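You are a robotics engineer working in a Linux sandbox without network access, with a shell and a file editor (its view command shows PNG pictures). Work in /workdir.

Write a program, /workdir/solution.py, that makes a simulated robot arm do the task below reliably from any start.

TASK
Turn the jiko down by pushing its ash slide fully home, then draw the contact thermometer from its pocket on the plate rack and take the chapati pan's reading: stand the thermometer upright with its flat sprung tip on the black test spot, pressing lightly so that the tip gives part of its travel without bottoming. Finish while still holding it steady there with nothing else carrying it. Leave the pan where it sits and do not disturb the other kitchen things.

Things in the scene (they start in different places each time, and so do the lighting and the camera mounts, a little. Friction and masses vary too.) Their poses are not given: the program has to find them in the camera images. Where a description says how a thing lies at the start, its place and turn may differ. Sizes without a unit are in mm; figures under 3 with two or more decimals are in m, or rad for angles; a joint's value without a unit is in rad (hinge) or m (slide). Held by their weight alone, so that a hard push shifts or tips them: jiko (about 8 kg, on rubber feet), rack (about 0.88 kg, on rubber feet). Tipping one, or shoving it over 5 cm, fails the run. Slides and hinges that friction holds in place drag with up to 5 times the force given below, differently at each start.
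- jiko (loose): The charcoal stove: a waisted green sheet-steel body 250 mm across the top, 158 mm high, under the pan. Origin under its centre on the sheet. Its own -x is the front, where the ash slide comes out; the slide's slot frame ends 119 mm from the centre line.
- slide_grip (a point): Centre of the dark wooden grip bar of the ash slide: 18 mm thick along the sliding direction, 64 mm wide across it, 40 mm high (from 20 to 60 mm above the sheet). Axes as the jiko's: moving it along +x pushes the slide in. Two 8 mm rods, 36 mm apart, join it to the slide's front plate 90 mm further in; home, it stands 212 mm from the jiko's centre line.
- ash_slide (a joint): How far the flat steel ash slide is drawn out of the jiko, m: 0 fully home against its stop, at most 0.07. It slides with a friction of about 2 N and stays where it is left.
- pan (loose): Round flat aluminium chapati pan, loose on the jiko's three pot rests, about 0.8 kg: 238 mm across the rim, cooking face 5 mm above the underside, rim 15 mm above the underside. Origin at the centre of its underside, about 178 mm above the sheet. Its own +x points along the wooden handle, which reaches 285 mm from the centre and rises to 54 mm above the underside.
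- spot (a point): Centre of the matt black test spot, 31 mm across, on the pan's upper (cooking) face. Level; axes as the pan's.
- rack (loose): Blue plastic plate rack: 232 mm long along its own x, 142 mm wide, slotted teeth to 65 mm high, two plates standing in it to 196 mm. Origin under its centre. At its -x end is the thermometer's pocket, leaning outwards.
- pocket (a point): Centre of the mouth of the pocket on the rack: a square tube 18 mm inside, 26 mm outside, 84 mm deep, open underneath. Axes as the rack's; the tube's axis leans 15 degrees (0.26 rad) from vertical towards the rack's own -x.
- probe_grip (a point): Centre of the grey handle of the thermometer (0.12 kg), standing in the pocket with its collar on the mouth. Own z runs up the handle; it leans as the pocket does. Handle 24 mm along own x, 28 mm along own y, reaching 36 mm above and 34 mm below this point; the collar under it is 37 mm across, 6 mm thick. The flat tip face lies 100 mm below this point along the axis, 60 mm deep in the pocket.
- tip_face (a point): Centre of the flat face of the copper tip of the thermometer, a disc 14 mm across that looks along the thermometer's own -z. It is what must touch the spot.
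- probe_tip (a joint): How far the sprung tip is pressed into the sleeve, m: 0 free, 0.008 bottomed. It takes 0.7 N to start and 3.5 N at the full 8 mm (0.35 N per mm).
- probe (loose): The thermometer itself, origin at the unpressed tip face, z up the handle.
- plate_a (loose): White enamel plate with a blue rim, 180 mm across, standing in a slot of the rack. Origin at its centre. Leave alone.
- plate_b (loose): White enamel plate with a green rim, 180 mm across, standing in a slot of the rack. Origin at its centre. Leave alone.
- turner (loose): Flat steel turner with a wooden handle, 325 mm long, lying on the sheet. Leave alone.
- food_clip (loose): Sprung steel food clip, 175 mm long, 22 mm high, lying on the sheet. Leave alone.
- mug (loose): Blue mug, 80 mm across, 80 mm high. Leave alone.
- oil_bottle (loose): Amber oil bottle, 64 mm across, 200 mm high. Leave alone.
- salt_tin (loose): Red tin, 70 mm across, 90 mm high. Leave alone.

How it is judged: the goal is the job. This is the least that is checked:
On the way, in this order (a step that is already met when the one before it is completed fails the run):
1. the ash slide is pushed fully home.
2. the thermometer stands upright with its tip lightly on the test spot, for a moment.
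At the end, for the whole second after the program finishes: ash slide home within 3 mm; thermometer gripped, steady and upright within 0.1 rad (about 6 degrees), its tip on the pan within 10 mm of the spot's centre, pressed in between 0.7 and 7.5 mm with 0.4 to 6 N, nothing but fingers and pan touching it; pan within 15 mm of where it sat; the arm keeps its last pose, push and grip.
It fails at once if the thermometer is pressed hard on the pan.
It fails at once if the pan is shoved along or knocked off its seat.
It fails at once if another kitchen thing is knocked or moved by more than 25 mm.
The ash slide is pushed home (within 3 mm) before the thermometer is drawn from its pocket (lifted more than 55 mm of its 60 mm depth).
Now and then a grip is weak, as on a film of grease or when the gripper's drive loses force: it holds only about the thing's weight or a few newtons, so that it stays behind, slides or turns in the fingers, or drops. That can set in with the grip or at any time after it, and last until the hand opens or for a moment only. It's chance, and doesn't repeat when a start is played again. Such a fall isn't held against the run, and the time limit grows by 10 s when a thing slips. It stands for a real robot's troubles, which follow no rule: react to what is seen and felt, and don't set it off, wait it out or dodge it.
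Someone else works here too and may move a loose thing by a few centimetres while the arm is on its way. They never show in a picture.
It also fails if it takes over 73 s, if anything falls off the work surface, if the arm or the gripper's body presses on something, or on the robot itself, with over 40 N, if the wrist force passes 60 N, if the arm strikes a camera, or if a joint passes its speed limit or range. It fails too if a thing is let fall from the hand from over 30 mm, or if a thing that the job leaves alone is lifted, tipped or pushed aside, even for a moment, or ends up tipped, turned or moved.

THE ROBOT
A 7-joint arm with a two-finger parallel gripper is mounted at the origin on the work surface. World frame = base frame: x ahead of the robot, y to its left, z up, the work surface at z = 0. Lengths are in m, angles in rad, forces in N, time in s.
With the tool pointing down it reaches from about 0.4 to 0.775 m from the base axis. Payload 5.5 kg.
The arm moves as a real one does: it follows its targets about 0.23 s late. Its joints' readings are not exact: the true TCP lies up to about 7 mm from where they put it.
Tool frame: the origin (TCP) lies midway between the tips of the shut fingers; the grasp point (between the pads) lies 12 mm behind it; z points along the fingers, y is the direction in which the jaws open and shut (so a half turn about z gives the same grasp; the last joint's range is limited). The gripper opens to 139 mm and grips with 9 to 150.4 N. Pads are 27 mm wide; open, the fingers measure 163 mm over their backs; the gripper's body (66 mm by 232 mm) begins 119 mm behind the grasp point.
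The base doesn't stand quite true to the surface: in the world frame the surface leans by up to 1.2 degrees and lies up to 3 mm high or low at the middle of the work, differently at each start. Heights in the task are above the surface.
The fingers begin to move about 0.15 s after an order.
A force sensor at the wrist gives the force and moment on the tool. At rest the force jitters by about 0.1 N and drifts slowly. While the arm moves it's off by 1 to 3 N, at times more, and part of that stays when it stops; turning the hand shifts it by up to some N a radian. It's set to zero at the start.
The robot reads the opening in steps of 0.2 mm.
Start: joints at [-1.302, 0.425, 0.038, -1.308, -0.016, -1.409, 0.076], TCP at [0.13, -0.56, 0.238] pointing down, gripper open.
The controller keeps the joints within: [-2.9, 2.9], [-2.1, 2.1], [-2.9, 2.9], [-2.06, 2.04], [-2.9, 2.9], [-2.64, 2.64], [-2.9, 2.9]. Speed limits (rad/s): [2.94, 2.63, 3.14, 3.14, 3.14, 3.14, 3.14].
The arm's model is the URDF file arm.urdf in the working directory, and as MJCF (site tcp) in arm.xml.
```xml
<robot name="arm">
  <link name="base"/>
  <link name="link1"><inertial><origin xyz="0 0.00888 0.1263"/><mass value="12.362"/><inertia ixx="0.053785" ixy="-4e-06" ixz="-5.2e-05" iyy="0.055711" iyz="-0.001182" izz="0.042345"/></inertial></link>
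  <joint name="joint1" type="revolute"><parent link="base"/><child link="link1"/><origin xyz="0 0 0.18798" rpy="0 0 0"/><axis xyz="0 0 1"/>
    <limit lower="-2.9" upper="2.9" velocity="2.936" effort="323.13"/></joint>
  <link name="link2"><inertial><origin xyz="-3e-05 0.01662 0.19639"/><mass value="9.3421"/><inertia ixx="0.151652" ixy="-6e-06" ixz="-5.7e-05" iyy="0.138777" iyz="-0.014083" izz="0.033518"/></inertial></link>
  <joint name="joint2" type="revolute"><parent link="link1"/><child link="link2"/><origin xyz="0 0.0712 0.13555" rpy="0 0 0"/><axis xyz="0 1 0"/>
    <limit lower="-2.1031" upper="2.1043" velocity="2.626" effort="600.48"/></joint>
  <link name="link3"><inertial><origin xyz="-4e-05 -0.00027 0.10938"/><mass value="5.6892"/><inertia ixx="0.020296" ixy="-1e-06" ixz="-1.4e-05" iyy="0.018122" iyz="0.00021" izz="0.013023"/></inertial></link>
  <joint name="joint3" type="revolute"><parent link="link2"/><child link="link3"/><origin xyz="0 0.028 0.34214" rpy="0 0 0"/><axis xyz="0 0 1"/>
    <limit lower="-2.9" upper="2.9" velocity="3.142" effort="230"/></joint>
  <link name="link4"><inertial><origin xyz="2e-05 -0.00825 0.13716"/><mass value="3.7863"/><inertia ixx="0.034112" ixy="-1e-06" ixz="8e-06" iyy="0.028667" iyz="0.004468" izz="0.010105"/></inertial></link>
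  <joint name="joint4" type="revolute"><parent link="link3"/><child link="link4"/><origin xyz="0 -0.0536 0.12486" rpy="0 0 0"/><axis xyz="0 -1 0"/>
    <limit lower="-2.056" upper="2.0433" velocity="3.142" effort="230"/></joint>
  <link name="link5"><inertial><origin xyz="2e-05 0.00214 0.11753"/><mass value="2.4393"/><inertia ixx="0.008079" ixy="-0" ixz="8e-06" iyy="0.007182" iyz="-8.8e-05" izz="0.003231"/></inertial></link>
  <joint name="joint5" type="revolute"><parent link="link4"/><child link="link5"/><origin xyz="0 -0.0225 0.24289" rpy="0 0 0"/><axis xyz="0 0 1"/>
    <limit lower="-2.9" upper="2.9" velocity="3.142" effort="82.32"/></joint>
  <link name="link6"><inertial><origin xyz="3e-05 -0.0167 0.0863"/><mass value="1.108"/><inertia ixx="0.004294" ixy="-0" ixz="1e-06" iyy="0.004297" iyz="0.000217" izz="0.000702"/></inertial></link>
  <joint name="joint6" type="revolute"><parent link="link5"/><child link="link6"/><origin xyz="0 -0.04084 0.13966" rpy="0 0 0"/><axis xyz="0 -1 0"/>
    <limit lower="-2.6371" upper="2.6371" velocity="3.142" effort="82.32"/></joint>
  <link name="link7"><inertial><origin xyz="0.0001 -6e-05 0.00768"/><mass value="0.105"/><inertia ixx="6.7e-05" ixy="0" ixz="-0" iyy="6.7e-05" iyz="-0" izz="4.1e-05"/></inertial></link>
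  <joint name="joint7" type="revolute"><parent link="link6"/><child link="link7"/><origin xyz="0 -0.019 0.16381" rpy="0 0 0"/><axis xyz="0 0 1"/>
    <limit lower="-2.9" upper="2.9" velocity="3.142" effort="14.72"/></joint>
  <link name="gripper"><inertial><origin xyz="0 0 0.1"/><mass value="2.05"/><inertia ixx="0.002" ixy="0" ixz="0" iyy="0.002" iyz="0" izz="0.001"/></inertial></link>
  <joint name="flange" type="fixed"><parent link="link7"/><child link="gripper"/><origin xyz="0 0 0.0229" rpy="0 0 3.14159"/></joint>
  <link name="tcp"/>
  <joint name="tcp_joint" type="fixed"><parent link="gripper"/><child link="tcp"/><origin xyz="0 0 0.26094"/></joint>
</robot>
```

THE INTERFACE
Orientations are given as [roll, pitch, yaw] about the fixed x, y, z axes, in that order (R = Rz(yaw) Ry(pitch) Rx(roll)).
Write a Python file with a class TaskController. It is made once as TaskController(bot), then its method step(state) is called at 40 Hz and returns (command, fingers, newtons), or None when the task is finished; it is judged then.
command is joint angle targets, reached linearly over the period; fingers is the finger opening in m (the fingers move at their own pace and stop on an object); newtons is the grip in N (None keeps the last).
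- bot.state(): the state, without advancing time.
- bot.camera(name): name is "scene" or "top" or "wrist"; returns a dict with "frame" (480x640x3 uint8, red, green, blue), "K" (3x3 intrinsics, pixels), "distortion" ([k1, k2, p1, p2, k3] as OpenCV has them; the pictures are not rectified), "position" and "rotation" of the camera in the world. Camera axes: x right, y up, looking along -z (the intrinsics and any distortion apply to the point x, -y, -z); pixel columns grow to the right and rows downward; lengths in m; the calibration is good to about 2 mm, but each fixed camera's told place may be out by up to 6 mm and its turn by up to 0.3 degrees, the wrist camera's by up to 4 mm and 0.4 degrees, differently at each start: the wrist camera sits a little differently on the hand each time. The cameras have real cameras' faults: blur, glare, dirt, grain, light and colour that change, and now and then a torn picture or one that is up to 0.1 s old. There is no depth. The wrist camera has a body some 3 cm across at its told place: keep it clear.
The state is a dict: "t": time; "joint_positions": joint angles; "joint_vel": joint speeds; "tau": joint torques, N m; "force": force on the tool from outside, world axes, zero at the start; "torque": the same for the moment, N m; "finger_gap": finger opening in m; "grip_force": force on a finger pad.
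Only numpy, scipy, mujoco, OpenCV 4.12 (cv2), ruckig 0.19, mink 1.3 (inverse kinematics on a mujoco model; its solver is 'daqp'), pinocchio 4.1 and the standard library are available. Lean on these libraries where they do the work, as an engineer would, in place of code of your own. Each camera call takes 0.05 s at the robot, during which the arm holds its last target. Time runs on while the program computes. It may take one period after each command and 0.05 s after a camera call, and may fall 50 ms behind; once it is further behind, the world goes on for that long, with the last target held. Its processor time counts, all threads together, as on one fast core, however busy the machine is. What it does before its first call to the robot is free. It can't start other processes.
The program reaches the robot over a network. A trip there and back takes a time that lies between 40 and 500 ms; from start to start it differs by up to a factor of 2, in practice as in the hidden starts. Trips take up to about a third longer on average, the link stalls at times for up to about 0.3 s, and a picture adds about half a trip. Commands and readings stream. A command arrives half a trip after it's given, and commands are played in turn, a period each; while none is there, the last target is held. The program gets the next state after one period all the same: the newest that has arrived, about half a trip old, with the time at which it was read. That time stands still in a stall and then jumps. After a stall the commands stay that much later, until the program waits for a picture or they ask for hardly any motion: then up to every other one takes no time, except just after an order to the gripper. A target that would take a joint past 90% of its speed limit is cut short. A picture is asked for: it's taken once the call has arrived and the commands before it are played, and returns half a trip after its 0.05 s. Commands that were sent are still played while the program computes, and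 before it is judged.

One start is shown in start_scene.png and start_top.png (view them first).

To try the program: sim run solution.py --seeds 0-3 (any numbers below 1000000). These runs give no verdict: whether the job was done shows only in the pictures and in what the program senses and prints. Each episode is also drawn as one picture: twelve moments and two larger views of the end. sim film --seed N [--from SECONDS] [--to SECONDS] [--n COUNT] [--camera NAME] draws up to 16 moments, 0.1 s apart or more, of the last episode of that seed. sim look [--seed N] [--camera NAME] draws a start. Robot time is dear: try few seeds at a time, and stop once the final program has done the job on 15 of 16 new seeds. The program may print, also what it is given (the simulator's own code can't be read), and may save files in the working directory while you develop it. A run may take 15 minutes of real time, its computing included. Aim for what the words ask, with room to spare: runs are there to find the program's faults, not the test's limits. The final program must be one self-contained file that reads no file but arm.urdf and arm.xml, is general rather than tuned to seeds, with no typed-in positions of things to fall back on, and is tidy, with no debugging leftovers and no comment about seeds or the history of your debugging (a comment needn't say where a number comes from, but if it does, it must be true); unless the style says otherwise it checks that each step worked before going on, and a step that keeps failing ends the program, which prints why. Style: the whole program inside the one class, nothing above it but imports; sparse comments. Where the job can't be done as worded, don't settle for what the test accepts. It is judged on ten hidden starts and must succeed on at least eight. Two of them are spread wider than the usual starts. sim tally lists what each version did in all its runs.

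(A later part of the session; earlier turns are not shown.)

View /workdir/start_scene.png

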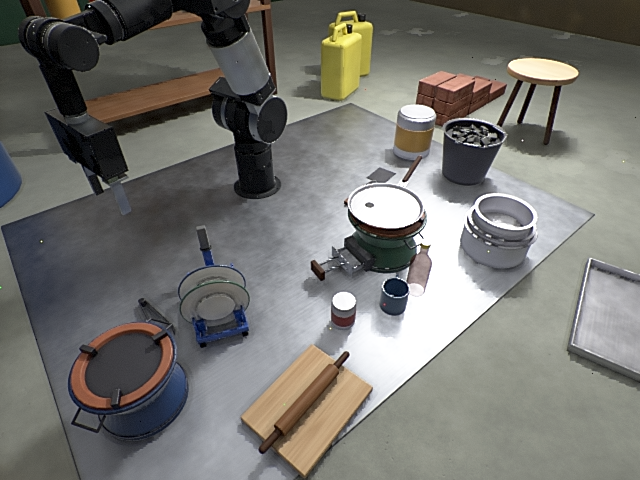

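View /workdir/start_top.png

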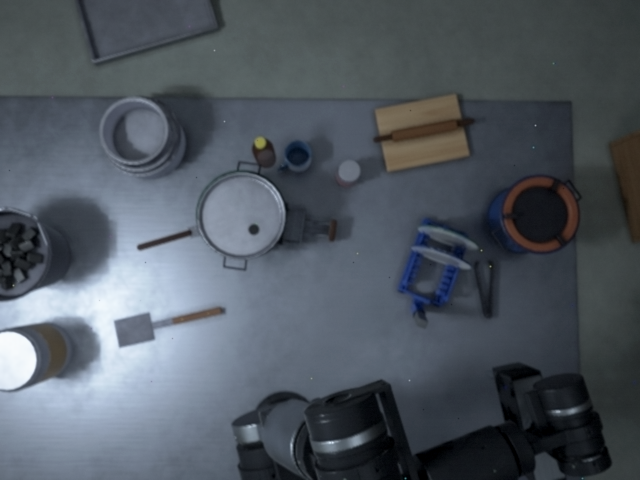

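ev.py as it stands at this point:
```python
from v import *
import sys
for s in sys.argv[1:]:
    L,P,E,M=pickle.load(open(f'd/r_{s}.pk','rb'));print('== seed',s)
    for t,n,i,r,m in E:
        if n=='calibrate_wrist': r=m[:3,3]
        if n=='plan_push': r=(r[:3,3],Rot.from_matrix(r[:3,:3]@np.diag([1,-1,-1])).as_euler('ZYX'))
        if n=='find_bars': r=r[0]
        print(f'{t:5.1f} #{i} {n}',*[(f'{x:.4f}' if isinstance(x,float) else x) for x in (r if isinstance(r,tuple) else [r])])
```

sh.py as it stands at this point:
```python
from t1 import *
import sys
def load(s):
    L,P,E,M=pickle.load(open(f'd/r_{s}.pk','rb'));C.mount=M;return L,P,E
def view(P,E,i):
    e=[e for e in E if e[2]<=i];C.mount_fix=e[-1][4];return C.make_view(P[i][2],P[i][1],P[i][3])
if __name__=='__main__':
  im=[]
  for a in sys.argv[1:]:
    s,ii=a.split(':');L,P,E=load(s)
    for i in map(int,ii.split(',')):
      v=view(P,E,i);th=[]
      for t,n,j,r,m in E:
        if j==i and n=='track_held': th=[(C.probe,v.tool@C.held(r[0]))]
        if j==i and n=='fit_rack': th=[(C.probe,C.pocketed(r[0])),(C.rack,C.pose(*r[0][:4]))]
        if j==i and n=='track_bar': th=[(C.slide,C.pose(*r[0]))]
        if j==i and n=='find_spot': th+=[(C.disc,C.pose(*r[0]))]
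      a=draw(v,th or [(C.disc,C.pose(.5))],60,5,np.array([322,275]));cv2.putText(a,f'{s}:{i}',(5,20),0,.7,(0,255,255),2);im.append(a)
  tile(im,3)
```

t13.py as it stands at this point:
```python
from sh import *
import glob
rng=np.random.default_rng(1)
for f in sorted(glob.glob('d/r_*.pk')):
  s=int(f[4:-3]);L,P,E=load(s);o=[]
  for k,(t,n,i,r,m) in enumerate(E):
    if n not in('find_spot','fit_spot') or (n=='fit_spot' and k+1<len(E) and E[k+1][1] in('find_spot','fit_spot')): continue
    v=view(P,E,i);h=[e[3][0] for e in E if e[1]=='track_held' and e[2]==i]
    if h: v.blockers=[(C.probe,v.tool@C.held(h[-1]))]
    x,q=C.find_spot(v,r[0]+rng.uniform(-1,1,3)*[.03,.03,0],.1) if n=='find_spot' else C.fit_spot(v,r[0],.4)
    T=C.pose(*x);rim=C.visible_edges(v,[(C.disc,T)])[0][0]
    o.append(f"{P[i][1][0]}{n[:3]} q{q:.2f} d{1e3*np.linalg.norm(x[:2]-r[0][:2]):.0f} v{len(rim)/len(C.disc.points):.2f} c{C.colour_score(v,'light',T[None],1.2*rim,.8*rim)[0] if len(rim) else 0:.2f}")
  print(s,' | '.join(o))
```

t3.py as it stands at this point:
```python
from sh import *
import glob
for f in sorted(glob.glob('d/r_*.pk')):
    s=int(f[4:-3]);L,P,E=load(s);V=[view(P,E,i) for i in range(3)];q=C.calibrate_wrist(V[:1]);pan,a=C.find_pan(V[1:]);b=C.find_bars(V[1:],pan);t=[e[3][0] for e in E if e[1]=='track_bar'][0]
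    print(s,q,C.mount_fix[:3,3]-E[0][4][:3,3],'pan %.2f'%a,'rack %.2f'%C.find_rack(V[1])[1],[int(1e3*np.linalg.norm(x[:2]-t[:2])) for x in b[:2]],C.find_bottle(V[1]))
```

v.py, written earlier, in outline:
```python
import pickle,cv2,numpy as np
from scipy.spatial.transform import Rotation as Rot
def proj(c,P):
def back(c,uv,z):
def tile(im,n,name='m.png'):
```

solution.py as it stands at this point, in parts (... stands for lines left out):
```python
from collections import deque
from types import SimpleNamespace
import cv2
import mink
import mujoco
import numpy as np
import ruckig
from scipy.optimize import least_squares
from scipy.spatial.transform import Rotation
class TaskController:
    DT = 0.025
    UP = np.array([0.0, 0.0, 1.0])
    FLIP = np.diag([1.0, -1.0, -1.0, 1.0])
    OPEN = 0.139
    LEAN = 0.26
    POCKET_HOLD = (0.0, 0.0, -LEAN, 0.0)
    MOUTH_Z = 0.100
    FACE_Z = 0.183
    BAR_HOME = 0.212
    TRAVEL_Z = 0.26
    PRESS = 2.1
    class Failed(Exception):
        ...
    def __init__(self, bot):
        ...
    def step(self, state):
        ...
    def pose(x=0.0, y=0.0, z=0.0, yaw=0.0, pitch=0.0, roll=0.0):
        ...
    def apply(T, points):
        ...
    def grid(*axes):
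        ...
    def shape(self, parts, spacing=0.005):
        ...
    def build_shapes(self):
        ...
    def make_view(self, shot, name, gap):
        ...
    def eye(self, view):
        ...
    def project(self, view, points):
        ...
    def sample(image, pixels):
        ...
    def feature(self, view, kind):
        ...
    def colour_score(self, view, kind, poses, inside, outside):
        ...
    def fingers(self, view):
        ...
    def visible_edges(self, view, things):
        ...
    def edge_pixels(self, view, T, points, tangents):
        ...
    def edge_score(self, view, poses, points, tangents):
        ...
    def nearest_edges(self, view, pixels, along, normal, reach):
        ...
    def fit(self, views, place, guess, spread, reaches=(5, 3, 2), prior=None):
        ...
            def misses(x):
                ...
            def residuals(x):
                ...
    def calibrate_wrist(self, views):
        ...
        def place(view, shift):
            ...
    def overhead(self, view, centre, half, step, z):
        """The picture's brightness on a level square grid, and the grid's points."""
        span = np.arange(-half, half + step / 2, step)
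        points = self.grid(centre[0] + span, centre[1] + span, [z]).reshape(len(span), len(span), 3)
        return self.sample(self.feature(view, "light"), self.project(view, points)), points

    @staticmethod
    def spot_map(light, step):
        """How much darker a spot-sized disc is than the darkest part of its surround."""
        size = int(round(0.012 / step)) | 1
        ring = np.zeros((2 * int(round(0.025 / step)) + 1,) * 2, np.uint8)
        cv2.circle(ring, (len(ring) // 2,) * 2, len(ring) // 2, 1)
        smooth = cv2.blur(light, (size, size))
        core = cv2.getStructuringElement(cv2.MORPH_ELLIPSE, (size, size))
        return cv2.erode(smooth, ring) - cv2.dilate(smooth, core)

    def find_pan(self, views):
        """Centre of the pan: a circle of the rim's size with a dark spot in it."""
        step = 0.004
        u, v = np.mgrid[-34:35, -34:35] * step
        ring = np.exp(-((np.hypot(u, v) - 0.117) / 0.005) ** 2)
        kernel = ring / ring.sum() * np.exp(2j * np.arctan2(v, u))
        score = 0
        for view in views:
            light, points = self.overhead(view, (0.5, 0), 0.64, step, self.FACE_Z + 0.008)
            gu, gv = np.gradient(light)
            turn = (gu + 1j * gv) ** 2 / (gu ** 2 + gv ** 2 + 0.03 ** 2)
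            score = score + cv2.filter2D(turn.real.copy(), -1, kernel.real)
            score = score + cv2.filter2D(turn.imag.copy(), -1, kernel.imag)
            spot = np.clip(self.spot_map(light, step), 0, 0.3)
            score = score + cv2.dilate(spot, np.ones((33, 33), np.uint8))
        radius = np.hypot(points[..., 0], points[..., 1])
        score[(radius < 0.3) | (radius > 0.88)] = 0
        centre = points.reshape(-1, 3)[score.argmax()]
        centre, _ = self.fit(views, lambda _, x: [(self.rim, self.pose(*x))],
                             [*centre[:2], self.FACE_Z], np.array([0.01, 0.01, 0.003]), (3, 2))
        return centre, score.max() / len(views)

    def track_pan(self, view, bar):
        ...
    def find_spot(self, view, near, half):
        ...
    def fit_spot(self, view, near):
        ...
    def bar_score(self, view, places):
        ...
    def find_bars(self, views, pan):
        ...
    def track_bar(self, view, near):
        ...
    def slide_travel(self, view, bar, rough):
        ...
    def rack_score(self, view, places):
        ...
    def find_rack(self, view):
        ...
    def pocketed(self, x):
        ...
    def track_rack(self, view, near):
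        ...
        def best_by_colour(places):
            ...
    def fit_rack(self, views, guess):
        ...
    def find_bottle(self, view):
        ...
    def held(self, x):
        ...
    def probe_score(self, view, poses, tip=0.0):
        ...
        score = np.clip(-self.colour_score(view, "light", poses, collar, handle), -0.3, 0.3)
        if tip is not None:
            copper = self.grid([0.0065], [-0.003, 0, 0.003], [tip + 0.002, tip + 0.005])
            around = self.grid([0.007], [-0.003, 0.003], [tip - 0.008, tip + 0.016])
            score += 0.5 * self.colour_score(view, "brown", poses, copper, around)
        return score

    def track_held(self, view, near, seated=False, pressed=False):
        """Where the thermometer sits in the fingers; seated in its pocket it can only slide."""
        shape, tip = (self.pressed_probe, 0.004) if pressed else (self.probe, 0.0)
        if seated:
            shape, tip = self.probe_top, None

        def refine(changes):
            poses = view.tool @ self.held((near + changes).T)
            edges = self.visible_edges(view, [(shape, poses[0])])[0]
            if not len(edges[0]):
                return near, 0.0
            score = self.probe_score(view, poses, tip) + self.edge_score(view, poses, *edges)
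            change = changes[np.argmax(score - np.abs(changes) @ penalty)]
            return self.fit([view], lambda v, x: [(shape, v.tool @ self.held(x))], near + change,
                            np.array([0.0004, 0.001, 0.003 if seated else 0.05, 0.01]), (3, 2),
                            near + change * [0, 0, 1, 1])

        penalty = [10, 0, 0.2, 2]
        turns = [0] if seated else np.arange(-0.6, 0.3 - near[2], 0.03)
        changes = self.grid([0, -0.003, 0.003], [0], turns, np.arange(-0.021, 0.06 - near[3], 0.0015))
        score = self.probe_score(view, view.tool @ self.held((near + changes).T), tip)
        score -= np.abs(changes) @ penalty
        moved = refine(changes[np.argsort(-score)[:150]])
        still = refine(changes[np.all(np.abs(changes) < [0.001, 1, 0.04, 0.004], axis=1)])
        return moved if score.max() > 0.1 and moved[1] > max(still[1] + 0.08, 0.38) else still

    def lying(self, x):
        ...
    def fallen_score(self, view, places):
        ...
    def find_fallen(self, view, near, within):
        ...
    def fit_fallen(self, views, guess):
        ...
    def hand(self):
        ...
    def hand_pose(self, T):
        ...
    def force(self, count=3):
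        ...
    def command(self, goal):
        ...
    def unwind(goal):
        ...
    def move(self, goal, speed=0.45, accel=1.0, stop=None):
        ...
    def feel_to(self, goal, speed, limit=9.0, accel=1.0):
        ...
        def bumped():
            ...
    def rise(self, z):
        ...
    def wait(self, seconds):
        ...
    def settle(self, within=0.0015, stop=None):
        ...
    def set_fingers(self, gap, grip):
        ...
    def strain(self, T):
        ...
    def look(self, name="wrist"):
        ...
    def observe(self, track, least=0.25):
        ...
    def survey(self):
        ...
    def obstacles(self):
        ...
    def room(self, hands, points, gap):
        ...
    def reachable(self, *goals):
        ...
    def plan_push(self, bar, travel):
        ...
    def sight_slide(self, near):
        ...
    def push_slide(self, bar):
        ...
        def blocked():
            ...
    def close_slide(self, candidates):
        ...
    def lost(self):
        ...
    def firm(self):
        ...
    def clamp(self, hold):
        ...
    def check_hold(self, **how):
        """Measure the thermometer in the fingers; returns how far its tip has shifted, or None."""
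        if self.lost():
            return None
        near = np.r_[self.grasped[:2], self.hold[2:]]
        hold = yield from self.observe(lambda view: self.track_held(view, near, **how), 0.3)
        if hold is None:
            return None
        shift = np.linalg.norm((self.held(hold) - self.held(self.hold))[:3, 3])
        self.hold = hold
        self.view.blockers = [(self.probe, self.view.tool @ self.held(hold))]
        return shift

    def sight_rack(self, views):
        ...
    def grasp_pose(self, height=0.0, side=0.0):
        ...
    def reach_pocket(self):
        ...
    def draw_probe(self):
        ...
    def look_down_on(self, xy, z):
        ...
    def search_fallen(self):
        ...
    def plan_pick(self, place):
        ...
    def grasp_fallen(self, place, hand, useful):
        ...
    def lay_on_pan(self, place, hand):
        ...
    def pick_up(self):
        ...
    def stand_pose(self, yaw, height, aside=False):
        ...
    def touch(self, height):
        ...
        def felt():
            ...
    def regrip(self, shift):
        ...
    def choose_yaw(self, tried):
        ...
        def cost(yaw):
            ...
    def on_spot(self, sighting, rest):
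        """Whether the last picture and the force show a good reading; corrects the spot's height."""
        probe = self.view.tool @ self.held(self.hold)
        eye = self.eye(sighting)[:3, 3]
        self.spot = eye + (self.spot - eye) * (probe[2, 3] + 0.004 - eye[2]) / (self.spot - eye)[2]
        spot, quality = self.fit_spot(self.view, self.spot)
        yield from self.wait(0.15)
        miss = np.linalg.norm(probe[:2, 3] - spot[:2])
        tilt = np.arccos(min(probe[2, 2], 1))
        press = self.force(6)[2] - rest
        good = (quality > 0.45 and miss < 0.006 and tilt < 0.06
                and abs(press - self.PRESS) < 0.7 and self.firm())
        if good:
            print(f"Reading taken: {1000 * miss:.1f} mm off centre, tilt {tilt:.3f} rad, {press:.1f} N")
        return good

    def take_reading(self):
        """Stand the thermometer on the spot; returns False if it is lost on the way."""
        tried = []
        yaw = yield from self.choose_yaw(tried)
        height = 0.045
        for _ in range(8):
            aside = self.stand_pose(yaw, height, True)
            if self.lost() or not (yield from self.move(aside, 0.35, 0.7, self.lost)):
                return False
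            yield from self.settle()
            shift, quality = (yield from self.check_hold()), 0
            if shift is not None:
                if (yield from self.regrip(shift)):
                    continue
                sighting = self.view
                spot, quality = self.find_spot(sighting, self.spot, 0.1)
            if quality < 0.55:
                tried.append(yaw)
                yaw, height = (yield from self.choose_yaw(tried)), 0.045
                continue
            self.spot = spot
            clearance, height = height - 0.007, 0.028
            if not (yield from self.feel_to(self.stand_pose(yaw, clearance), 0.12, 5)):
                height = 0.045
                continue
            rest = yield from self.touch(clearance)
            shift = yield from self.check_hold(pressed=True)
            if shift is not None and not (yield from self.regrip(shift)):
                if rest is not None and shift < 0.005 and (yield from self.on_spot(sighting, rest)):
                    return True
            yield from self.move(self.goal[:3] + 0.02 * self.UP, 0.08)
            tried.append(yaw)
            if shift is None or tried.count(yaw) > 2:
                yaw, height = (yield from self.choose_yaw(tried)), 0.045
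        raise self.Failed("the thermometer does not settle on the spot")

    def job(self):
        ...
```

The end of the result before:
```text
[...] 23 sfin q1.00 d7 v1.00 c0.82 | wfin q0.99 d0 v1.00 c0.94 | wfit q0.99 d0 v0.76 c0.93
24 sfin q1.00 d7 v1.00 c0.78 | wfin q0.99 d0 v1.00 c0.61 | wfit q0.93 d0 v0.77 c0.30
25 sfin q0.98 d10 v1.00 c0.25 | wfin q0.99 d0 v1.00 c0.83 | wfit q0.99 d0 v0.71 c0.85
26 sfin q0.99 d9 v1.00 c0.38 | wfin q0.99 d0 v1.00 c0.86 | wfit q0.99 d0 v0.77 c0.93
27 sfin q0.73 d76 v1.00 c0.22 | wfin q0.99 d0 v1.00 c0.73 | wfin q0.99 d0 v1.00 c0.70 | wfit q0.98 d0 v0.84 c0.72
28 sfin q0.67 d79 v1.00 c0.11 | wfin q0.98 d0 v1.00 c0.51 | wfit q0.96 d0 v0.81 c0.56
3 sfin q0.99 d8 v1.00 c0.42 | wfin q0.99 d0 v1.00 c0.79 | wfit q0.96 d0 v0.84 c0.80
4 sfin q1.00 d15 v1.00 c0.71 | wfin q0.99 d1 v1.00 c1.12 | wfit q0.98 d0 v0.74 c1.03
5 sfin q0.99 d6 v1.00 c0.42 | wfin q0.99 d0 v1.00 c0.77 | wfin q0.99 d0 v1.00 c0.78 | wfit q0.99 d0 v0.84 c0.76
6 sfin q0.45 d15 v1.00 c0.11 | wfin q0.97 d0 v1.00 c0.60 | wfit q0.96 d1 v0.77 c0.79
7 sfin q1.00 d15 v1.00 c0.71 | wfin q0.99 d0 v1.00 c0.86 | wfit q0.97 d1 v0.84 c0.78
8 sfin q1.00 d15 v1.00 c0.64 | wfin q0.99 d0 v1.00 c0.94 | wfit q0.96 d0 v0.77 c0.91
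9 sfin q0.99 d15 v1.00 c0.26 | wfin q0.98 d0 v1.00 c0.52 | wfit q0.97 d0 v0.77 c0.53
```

```bash
cd /workdir && sed -i 's/quality > 0.45 and miss/quality > 0.7 and miss/; s/if quality < 0.55:/if quality < 0.7:/' act.txt && python3 ev.py 104 | grep -E 'spot|pan' | head; python3 - <<'E'
from sh import *
import glob
L,P,E=load(104)
near=[e[3][0] for e in E if e[1]=='find_spot'][0]
v=view(P,E,11);h=[e[3][0] for e in E if e[1]=='track_held' and e[2]==11];v.blockers=[(C.probe,v.tool@C.held(h[-1]))]
print(C.find_spot(v,near,.1))
light,pts=C.overhead(v,near,.13,.002,near[2]);m=C.spot_map(light,.002);d=np.linalg.norm(pts[...,:2]-[.459,.277],axis=2);print(m[d<.008].max())
a=cv2.resize(np.hstack([(light-light.min())/np.ptp(light)*255,np.clip(128+m*600,0,255)]).astype('u1'),None,fx=4,fy=4);cv2.imwrite('m.png',a)
for f in sorted(glob.glob('d/r_*.pk')):
  s=int(f[4:-3]);L,P,E=load(s);pan=[e[3][0] for e in E if e[1]=='find_pan'][-1];true=[e[3][0] for e in E if e[1]=='find_spot'][-1]
  x,q=C.find_spot(view(P,E,1),np.r_[pan[:2],.183],.09);print(s,'%.2f %.0f %.0f'%(q,1e3*np.linalg.norm((x-true)[:2]),1e3*np.linalg.norm((pan-true)[:2])),end=' | ')
E
```

View /workdir/m.png

```text
  0.9 #2 find_pan [0.5025 0.2994 0.1813] 1.0442754
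  0.9 #2 fit_spot [0.4573 0.2719 0.183 ] 0.9904
  0.9 #2 find_spot [0.4573 0.2719 0.183 ] 0.9904
  5.1 #3 track_pan [0.4955 0.3096 0.1862]
 29.5 #11 fit_spot [0.4122 0.3478 0.1841] 0.9942
 29.5 #11 find_spot [0.4122 0.3478 0.1841] 0.9942
 36.7 #12 fit_spot [0.4128 0.3497 0.1902] 0.3214
 36.9 #12 on_spot False
 38.8 #13 fit_spot [0.4601 0.2774 0.1902] 0.9917
 38.8 #13 find_spot [0.4601 0.2774 0.1902] 0.9917
(array([0.4511, 0.2263, 0.183 ]), np.float64(0.2376728355884552))
0.0020303726
0 0.99 11 44 | 1 0.99 1 45 | 10 0.99 8 57 | 102 0.99 10 48 | 104 0.99 6 48 | 105 0.99 9 52 | 11 0.99 10 38 | 12 0.99 7 40 | 13 0.99 10 51 | 14 0.99 5 50 | 15 0.99 4 51 | 16 0.99 15 61 | 17 0.99 4 49 | 18 0.99 7 55 | 19 0.99 5 54 | 2 0.99 13 50 | 20 0.99 14 54 | 21 0.99 7 51 | 22 0.99 6 49 | 23 0.99 12 59 | 24 0.99 4 45 | 25 0.99 10 45 | 26 0.99 7 48 | 27 0.99 14 60 | 28 0.99 2 47 | 3 0.99 15 53 | 4 0.99 12 53 | 5 0.98 6 50 | 6 0.99 13 44 | 7 0.99 12 48 | 8 0.99 12 62 | 9 0.99 12 61 |
```

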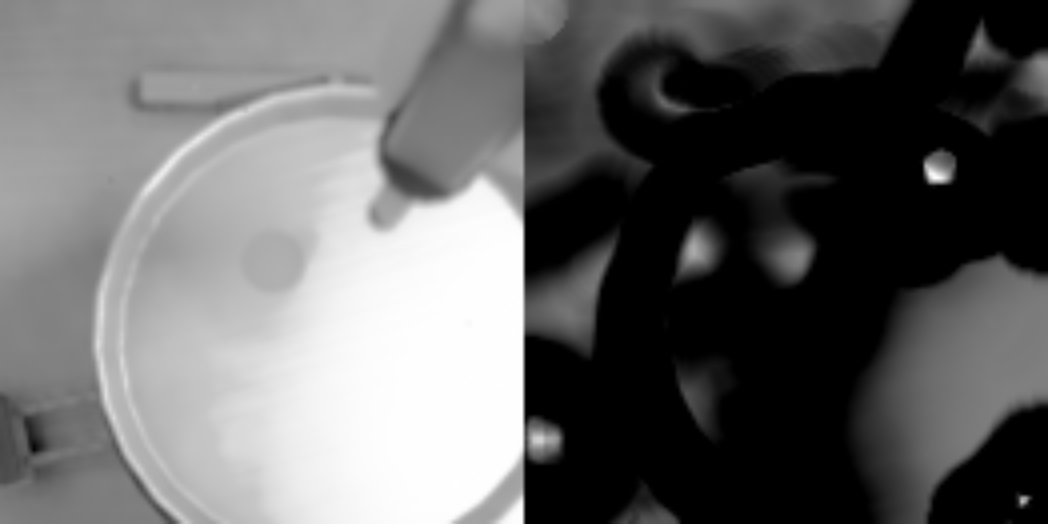

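```bash
cd /workdir && cp vis.txt vis.bak && python3 - <<'E'
s=open('vis.txt').read()
a=s.index("    def spot_map");b=s.index("    def find_pan")
new='''    def spot_map(light, step):
        """How steadily the brightness rises outwards around a spot-sized circle (up to 1)."""
        u, v = np.mgrid[-11:12, -11:12] * step
        ring = np.exp(-((np.hypot(u, v) - 0.015) / step) ** 2)
        kernel = ring / ring.sum() * np.exp(1j * np.arctan2(v, u))
        gu, gv = np.gradient(light)
        size = np.sqrt(gu ** 2 + gv ** 2 + 0.02 ** 2)
        return cv2.filter2D(gu / size, -1, kernel.real) + cv2.filter2D(gv / size, -1, kernel.imag)

'''
s=s[:a]+new+s[b:]
s=s.replace("spot = np.clip(self.spot_map(light, step), 0, 0.3)","spot = np.clip(self.spot_map(light, step) - 0.45, 0, 0.3)")
s=s.replace("while score.max() > 0.03 and len(found) < 5:","while score.max() > 0.3 and len(found) < 4:")
s=s.replace("The best fit among the darkest spot-sized patches near the given point.","The best fit among the likeliest dark discs near the given point.")
open('vis.txt','w').write(s)
E
python3 t13.py | sed 's/sfin[^|]*|//'; python3 t3.py; python3 - <<'E'
from sh import *
import glob
for f in sorted(glob.glob('d/r_*.pk')):
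  s=int(f[4:-3]);L,P,E=load(s);pan=[e[3][0] for e in E if e[1]=='find_pan'][-1];true=[e[3][0] for e in E if e[1]=='find_spot'][-1]
  x,q=C.find_spot(view(P,E,1),np.r_[pan[:2],.183],.09);p=C.find_pan([view(P,E,1),view(P,E,2)])[0];print(s,'%.2f %.0f %.0f'%(q,1e3*np.linalg.norm((x-true)[:2]),1e3*np.linalg.norm((pan-p)[:2])),end=' | ')
L,P,E=load(104)
near=[e[3][0] for e in E if e[1]=='find_spot'][0]
v=view(P,E,11);h=[e[3][0] for e in E if e[1]=='track_held' and e[2]==11];v.blockers=[(C.probe,v.tool@C.held(h[-1]))]
print(C.find_spot(v,near,.1))
E
```

```text
0  wfin q0.99 d1 v1.00 c1.01 | wfit q0.92 d2 v0.81 c0.95
1  wfin q0.99 d0 v1.00 c0.94 | wfit q0.99 d0 v0.77 c0.93
10  wfin q0.99 d0 v1.00 c0.82
102  wfin q0.98 d0 v1.00 c0.52 | wfit q0.95 d0 v0.81 c0.44
104  wfin q0.82 d84 v1.00 c0.21 | wfit q0.40 d1 v0.73 c0.12 | wfin q0.99 d0 v1.00 c0.91 | wfit q0.99 d0 v0.74 c0.96
105  wfin q0.99 d0 v1.00 c1.11 | wfit q0.99 d0 v0.74 c1.11
11  wfin q0.98 d1 v1.00 c0.57 | wfit q0.97 d0 v0.74 c0.55
12  wfin q0.99 d0 v1.00 c0.88 | wfit q0.99 d0 v0.74 c0.89
13  wfin q0.99 d0 v1.00 c0.82 | wfit q0.99 d0 v0.77 c0.82
14  wfin q0.99 d0 v1.00 c0.91 | wfit q0.99 d0 v0.77 c0.96
15  wfin q0.99 d0 v1.00 c0.74 | wfit q0.96 d0 v0.77 c0.49
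16  wfin q0.99 d0 v1.00 c1.07 | wfit q0.99 d0 v0.81 c0.96
17  wfin q0.99 d0 v1.00 c0.81 | wfit q0.99 d0 v0.77 c0.89
18  wfin q0.97 d0 v1.00 c0.47 | wfit q0.95 d0 v0.84 c0.51
19  wfin q0.99 d0 v1.00 c1.02 | wfit q0.98 d1 v0.84 c0.91
2  wfin q0.98 d0 v1.00 c0.57 | wfin q0.98 d0 v1.00 c0.55 | wfit q0.93 d0 v0.84 c0.53
20  wfin q0.99 d0 v1.00 c0.75 | wfit q0.96 d0 v0.81 c0.79
21  wfin q0.99 d0 v1.00 c1.03 | wfit q0.99 d0 v0.77 c1.01
22  wfin q0.99 d0 v1.00 c0.79 | wfit q0.98 d0 v0.87 c0.55 | wfin q0.99 d0 v1.00 c0.76
23  wfin q0.99 d0 v1.00 c0.95 | wfit q0.99 d0 v0.76 c0.93
24  wfin q0.99 d0 v1.00 c0.61 | wfit q0.93 d0 v0.77 c0.30
25  wfin q0.99 d0 v1.00 c0.83 | wfit q0.99 d0 v0.71 c0.85
26  wfin q0.99 d0 v1.00 c0.86 | wfit q0.99 d0 v0.77 c0.93
27  wfin q0.99 d0 v1.00 c0.73 | wfin q0.99 d0 v1.00 c0.70 | wfit q0.98 d0 v0.84 c0.72
28  wfin q0.98 d0 v1.00 c0.51 | wfit q0.96 d0 v0.81 c0.56
3  wfin q0.99 d0 v1.00 c0.79 | wfit q0.96 d0 v0.84 c0.80
4  wfin q0.99 d1 v1.00 c1.12 | wfit q0.98 d0 v0.74 c1.03
5  wfin q0.99 d0 v1.00 c0.77 | wfin q0.99 d0 v1.00 c0.78 | wfit q0.99 d0 v0.84 c0.76
6  wfin q0.97 d0 v1.00 c0.60 | wfit q0.96 d1 v0.77 c0.79
7  wfin q0.99 d0 v1.00 c0.86 | wfit q0.97 d1 v0.84 c0.78
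8  wfin q0.99 d0 v1.00 c0.94 | wfit q0.96 d0 v0.77 c0.91
9  wfin q0.98 d0 v1.00 c0.52 | wfit q0.97 d0 v0.77 c0.53
0 None [-0.  0. -0.] pan 0.97 rack 0.94 [13, 449] [ 0.79  -0.164  0.2  ]
1 None [0. 0. 0.] pan 0.89 rack 0.98 [2, 495] [ 0.79  -0.074  0.2  ]
10 None [ 0.      0.0001 -0.0002] pan 0.98 rack 0.94 [3, 337] [ 0.82  -0.068  0.2  ]
102 None [0. 0. 0.] pan 1.03 rack 0.93 [3, 280] [0.748 0.034 0.2  ]
104 None [0. 0. 0.] pan 1.04 rack 1.00 [6, 241] [ 0.766 -0.158  0.2  ]
105 None [0. 0. 0.] pan 0.99 rack 0.94 [8, 211] [ 0.742 -0.032  0.2  ]
11 None [-0.001  -0.0004 -0.0026] pan 0.97 rack 0.90 [11, 366] [0.808 0.082 0.2  ]
12 None [0. 0. 0.] pan 0.87 rack 0.94 [3, 298] [ 0.748 -0.038  0.2  ]
13 None [ 0. -0. -0.] pan 1.05 rack 0.91 [4, 161] [ 0.82  -0.134  0.2  ]
14 None [-0. -0.  0.] pan 1.01 rack 0.95 [7, 383] [0.748 0.1   0.2  ]
15 None [ 0. -0. -0.] pan 0.98 rack 0.96 [11, 184] [0.742 0.028 0.2  ]
16 None [-0.  0.  0.] pan 0.93 rack 0.95 [8, 36] [ 0.79 -0.2   0.2 ]
17 None [0. 0. 0.] pan 1.09 rack 0.98 [8, 32] [ 0.742 -0.056  0.2  ]
18 None [-0.  0. -0.] pan 0.99 rack 1.00 [1, 271] [0.784 0.07  0.2  ]
19 None [0. 0. 0.] pan 1.02 rack 0.95 [0, 37] [ 0.796 -0.188  0.2  ]
2 None [-0.      0.     -0.0001] pan 0.92 rack 0.97 [4, 36] [ 0.772 -0.188  0.2  ]
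20 None [0. 0. 0.] pan 0.97 rack 0.94 [16, 27] [ 0.73  -0.194  0.2  ]
21 None [0. 0. 0.] pan 1.02 rack 0.97 [5, 44] [ 0.778 -0.17   0.2  ]
22 None [0. 0. 0.] pan 1.02 rack 0.93 [9, 154] [ 0.796 -0.026  0.2  ]
23 None [-0.  0. -0.] pan 1.02 rack 0.95 [4, 355] [0.808 0.04  0.2  ]
24 None [0. 0. 0.] pan 1.08 rack 0.97 [5, 33] [ 0.802 -0.068  0.2  ]
25 None [0. 0. 0.] pan 0.94 rack 0.90 [7, 37] [ 0.766 -0.17   0.2  ]
26 None [ 0. -0. -0.] pan 0.95 rack 1.00 [7, 482] [ 0.778 -0.056  0.2  ]
27 None [0. 0. 0.] pan 0.95 rack 0.99 [11, 238] [ 0.79  -0.158  0.2  ]
28 None [0. 0. 0.] pan 1.07 rack 0.98 [6, 35] [ 0.826 -0.122  0.2  ]
3 None [0. 0. 0.] pan 1.02 rack 0.94 [13, 31] [0.802 0.094 0.2  ]
4 None [ 0. -0. -0.] pan 0.95 rack 0.94 [5, 165] [0.832 0.01  0.2  ]
5 None [-0. -0. -0.] pan 0.98 rack 0.94 [11, 31] [ 0.802 -0.08   0.2  ]
6 None [-0. -0. -0.] pan 1.02 rack 0.90 [8, 397] [ 0.772 -0.134  0.2  ]
7 None [-0.      0.     -0.0001] pan 0.98 rack 0.97 [6, 39] [0.808 0.046 0.2  ]
8 None [ 0.  0. -0.] pan 1.04 rack 0.95 [11, 409] [ 0.76  -0.026  0.2  ]
9 None [-0. -0. -0.] pan 0.92 rack 0.93 [7, 40] [ 0.802 -0.188  0.2  ]
0 0.99 11 0 | 1 0.99 1 0 | 10 0.99 8 0 | 102 0.99 10 0 | 104 0.99 6 0 | 105 0.99 9 0 | 11 0.99 10 2 | 12 0.99 7 0 | 13 0.99 10 0 | 14 0.99 5 0 | 15 0.99 4 0 | 16 0.99 15 0 | 17 0.99 4 0 | 18 0.99 7 0 | 19 0.99 5 0 | 2 0.99 13 0 | 20 0.99 14 0 | 21 0.99 7 0 | 22 0.99 6 0 | 23 0.99 12 0 | 24 0.99 4 0 | 25 0.99 10 0 | 26 0.99 7 0 | 27 0.99 14 0 | 28 0.99 2 0 | 3 0.99 15 0 | 4 0.99 12 0 | 5 0.98 6 0 | 6 0.99 13 0 | 7 0.99 12 0 | 8 0.99 12 0 | 9 0.99 12 0 | (array([0.4571, 0.2776, 0.183 ]), np.float64(0.8234198093414307))
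```

```bash
cd /workdir && cat head.txt vis.txt act.txt > solution.py && md5sum solution.py && cat > fin.sh <<'E'
#!/bin/bash
printf '%s\n' "$@" | xargs -P 2 -I{} sh -c 'sim run solution.py --seeds {} > d/fin_{}.txt 2>&1'
for s in "$@"; do grep -v '^1 run' d/fin_$s.txt | sed 's/(forces smoothed.*limit)//'; done
E
chmod +x fin.sh; ./fin.sh 106 107 108 109
```

```text
4924b686da28348aada9741ad23364b9  solution.py
seed 106: ran (37.71 s, 0.62 s of it while the program computed)
  peaks : {'wrist_N': 25.26, 'joint_speed': 0.35}
  printed:
    Reading taken: 4.1 mm off centre, tilt 0.007 rad, 2.3 N
seed 106 drawn, picture: /workdir/pics/film_70_106.png
seed 107: ran (45.38 s, 0.72 s of it while the program computed)
  peaks : {'wrist_N': 24.29, 'joint_speed': 0.38}
  printed:
    The grip on the thermometer failed at its pocket
    Reading taken: 0.9 mm off centre, tilt 0.007 rad, 2.2 N
seed 107 drawn, picture: /workdir/pics/film_71_107.png
seed 108: ran (38.74 s, 0.57 s of it while the program computed)
  peaks : {'wrist_N': 25.2, 'joint_speed': 0.37}
  printed:
    Reading taken: 1.4 mm off centre, tilt 0.000 rad, 2.2 N
seed 108 drawn, picture: /workdir/pics/film_72_108.png
seed 109: ran (39.43 s, 0.56 s of it while the program computed)
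  peaks : {'wrist_N': 29.35, 'joint_speed': 0.34}
  printed:
    Reading taken: 1.2 mm off centre, tilt 0.018 rad, 2.2 N
seed 109 drawn, picture: /workdir/pics/film_73_109.png
```

```bash
cd /workdir && ./fin.sh 110 111 112 113
```

```text
seed 110: ran (38.14 s, 0.75 s of it while the program computed)
  peaks : {'wrist_N': 30.25, 'joint_speed': 0.46}
  printed:
    Reading taken: 1.4 mm off centre, tilt 0.002 rad, 2.2 N
seed 110 drawn, picture: /workdir/pics/film_74_110.png
seed 111: ran (38.44 s, 0.47 s of it while the program computed)
  peaks : {'wrist_N': 24.88, 'joint_speed': 0.4}
  printed:
    Reading taken: 0.4 mm off centre, tilt 0.002 rad, 2.2 N
seed 111 drawn, picture: /workdir/pics/film_75_111.png
seed 112: ran (36.96 s, 0.53 s of it while the program computed)
  peaks : {'wrist_N': 24.49, 'joint_speed': 0.32}
  printed:
    Reading taken: 0.7 mm off centre, tilt 0.000 rad, 2.2 N
seed 112 drawn, picture: /workdir/pics/film_76_112.png
seed 113: ran (39.36 s, 0.57 s of it while the program computed)
  peaks : {'wrist_N': 33.08, 'joint_speed': 0.44}
  printed:
    Reading taken: 2.4 mm off centre, tilt 0.011 rad, 1.9 N
seed 113 drawn, picture: /workdir/pics/film_77_113.png
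```

```bash
cd /workdir && ./fin.sh 114 115 116 117
```

```text
seed 114: ran (35.47 s, 0.59 s of it while the program computed)
  peaks : {'wrist_N': 19.55, 'joint_speed': 0.33}
  printed:
    Reading taken: 3.7 mm off centre, tilt 0.012 rad, 2.4 N
seed 114 drawn, picture: /workdir/pics/film_79_114.png
seed 115: ran (40.65 s, 0.48 s of it while the program computed)
  peaks : {'wrist_N': 28.69, 'joint_speed': 0.39}
  printed:
    Reading taken: 1.2 mm off centre, tilt 0.005 rad, 2.1 N
seed 115 drawn, picture: /workdir/pics/film_78_115.png
seed 116: ran (36.2 s, 0.59 s of it while the program computed)
  peaks : {'wrist_N': 21.73, 'joint_speed': 0.41}
  printed:
    Reading taken: 0.1 mm off centre, tilt 0.003 rad, 2.1 N
seed 116 drawn, picture: /workdir/pics/film_80_116.png
seed 117: ran (45.68 s, 0.82 s of it while the program computed)
  peaks : {'wrist_N': 32.16, 'joint_speed': 0.44}
  printed:
    The grip on the thermometer failed at its pocket
    Reading taken: 1.5 mm off centre, tilt 0.004 rad, 2.2 N
seed 117 drawn, picture: /workdir/pics/film_81_117.png
```

```bash
cd /workdir && ./fin.sh 118 119 120 121; sim tally | tail -4; md5sum solution.py; python3 - <<'E'
import cv2,glob,numpy as np
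from v import tile
W=[];T=[]
for s in range(106,122):
    a=cv2.imread(glob.glob(f'pics/film_*_{s}.png')[-1])[675:,:600]
    c=cv2.resize(a[40:280,150:470],None,fx=1.45,fy=1.45,interpolation=cv2.INTER_CUBIC);cv2.putText(c,str(s),(5,20),0,.7,(0,255,255),2);W.append(c)
tile(W,4)
E
```

View /workdir/m.png

```text
seed 118: ran (39.55 s, 0.7 s of it while the program computed)
  peaks : {'wrist_N': 29.25, 'joint_speed': 0.59}
  printed:
    Reading taken: 1.4 mm off centre, tilt 0.006 rad, 2.2 N
seed 118 drawn, picture: /workdir/pics/film_83_118.png
seed 119: ran (63.0 s, 1.04 s of it while the program computed)
  peaks : {'wrist_N': 24.73, 'joint_speed': 0.43}
  printed:
    The grip on the thermometer failed at its pocket
    The grip on the thermometer failed at its pocket
    The grip on the thermometer failed at its pocket
    Reading taken: 1.2 mm off centre, tilt 0.001 rad, 2.2 N
seed 119 drawn, picture: /workdir/pics/film_82_119.png
seed 120: ran (39.61 s, 0.53 s of it while the program computed)
  peaks : {'wrist_N': 27.5, 'joint_speed': 0.4}
  printed:
    Reading taken: 4.0 mm off centre, tilt 0.006 rad, 2.0 N
seed 120 drawn, picture: /workdir/pics/film_84_120.png
seed 121: ran (38.57 s, 0.67 s of it while the program computed)
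  peaks : {'wrist_N': 26.37, 'joint_speed': 0.43}
  printed:
    Reading taken: 0.9 mm off centre, tilt 0.002 rad, 2.2 N
seed 121 drawn, picture: /workdir/pics/film_85_121.png
version 47, d/dev_105.py: 1 runs, on seeds 105; peak wrist force 28 N, highest fall 0 mm, largest shift of a thing to be left alone 0 mm
version 48, d/dev_102.py: 1 runs, on seeds 102; peak wrist force 30 N, highest fall 0 mm, largest shift of a thing to be left alone 0 mm
version 49, d/dev_104.py: 1 runs, on seeds 104; peak wrist force 24 N, highest fall 0 mm, largest shift of a thing to be left alone 0 mm
version 50, solution.py as it stands: 16 runs, on seeds 106-121; peak wrist force 33 N, highest fall 0 mm, largest shift of a thing to be left alone 1 mm
4924b686da28348aada9741ad23364b9  solution.py
```

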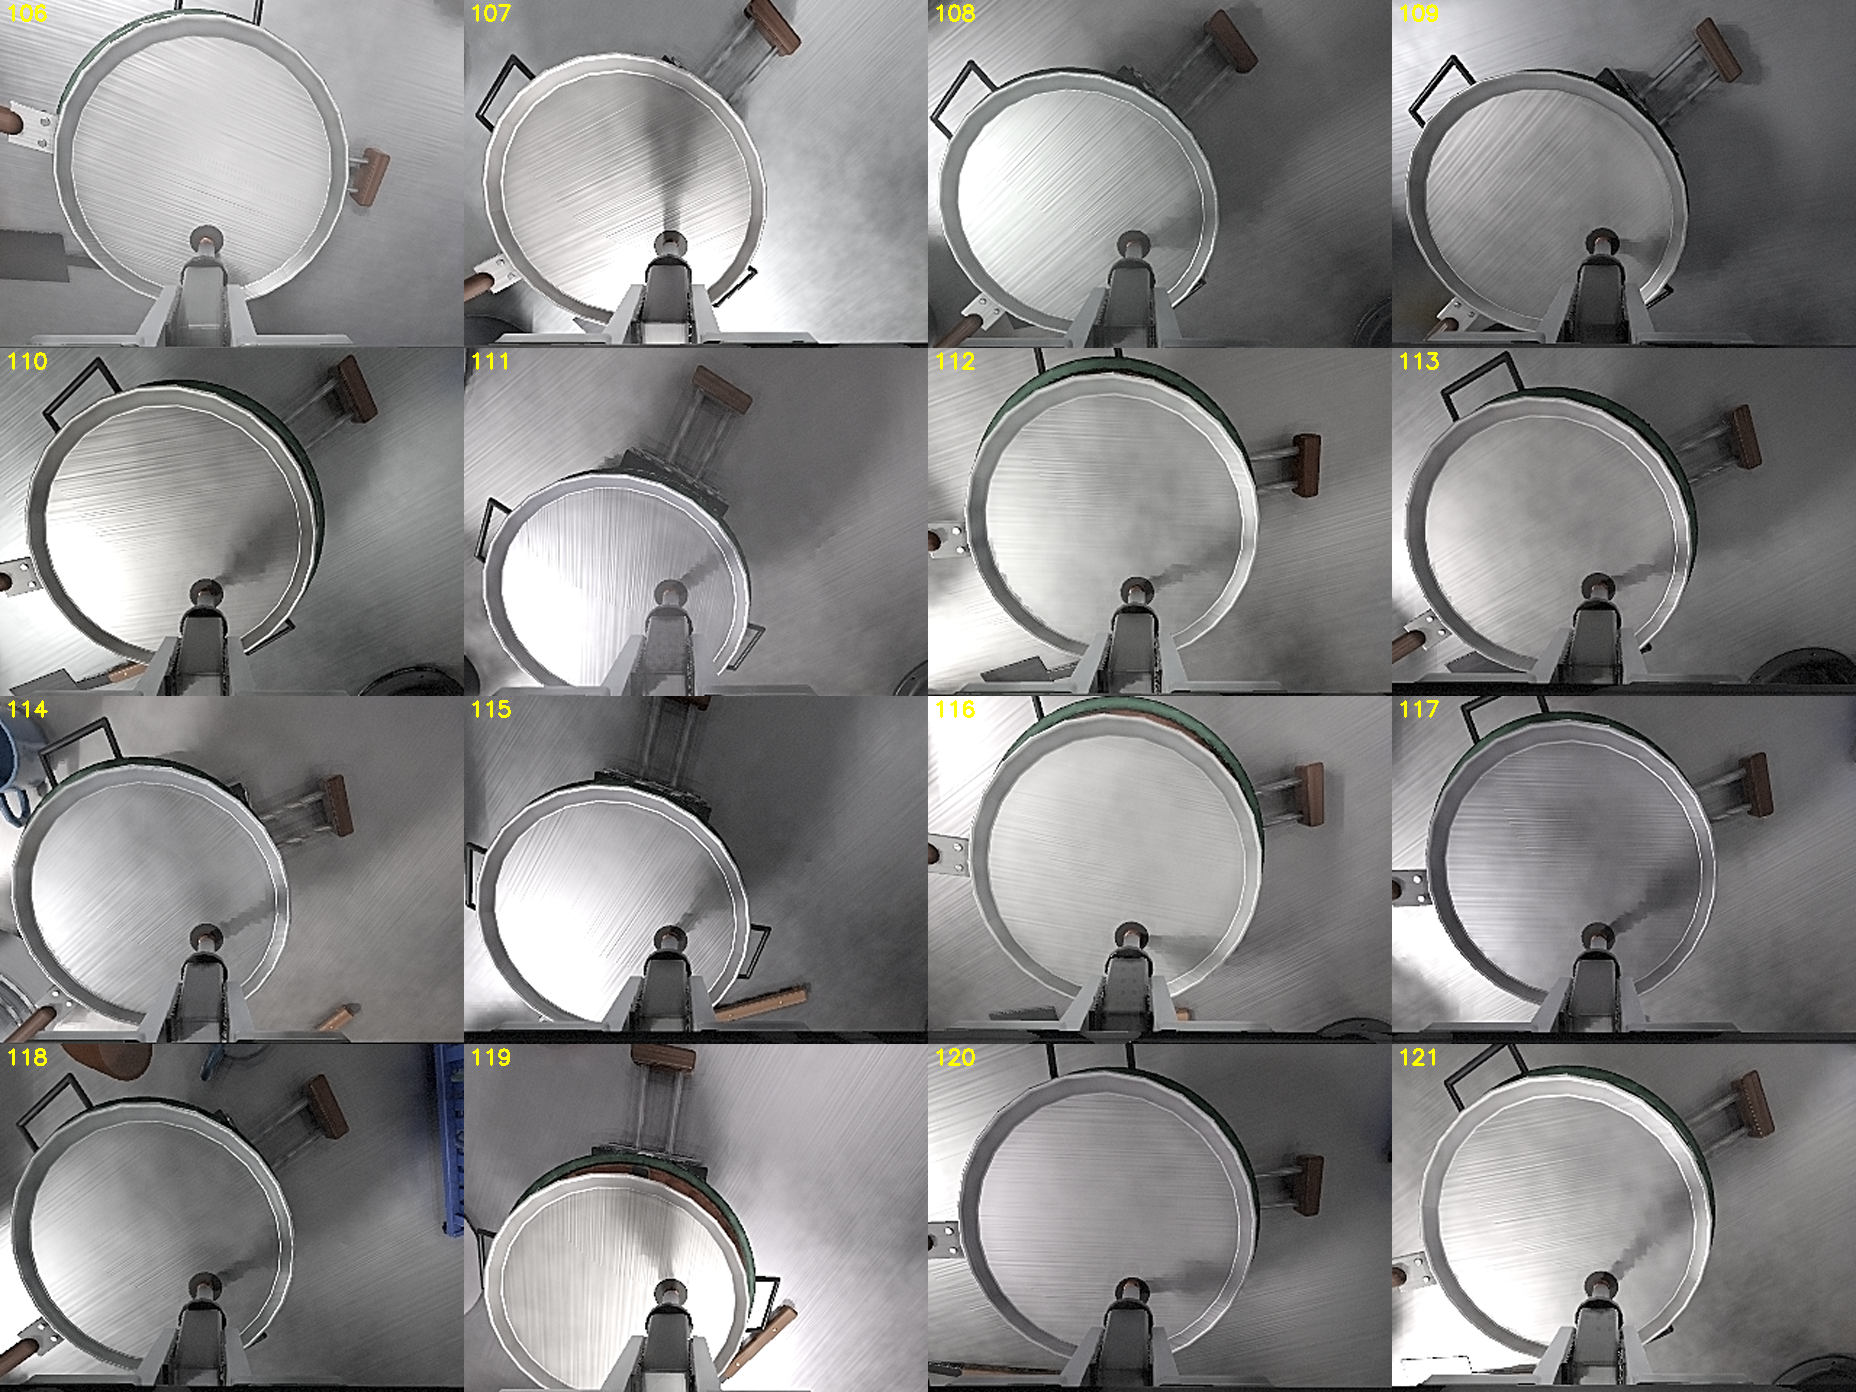

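```bash
cd /workdir && sim film --seed 119 --from 24 --to 50 --n 16 --camera wrist; grep -n "seed\|print(" solution.py; wc -l solution.py
```

```text
picture: /workdir/pics/part_4_119.png
61:            print(f"Stopped at {state['t']:.1f} s: {reason}")
927:        print("The grip on the thermometer failed at its pocket")
1073:        print("The thermometer slipped on the pan")
1110:            print(f"Reading taken: {1000 * miss:.1f} mm off centre, tilt {tilt:.3f} rad, {press:.1f} N")
1162:                print("The thermometer fell from the hand")
1164 solution.py
```

View /workdir/pics/part_4_119.png

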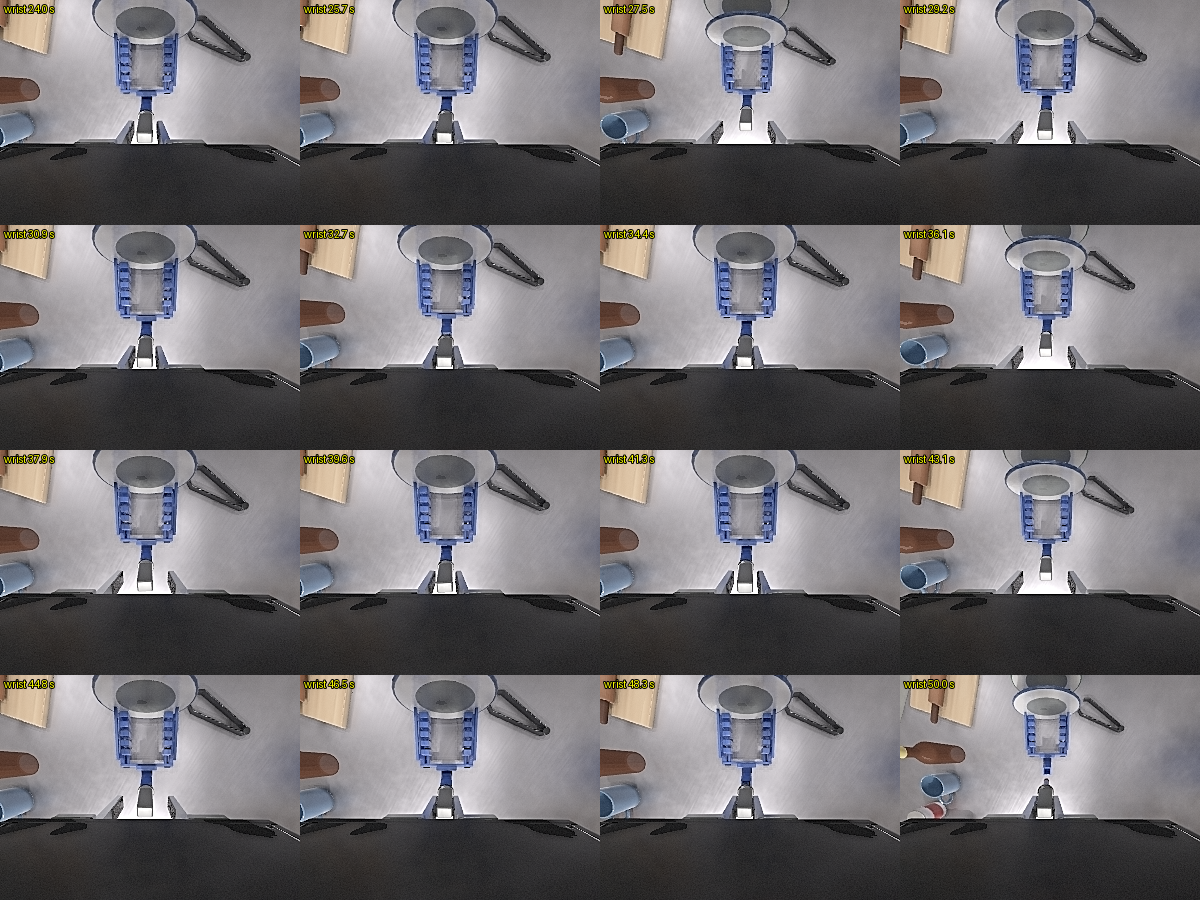

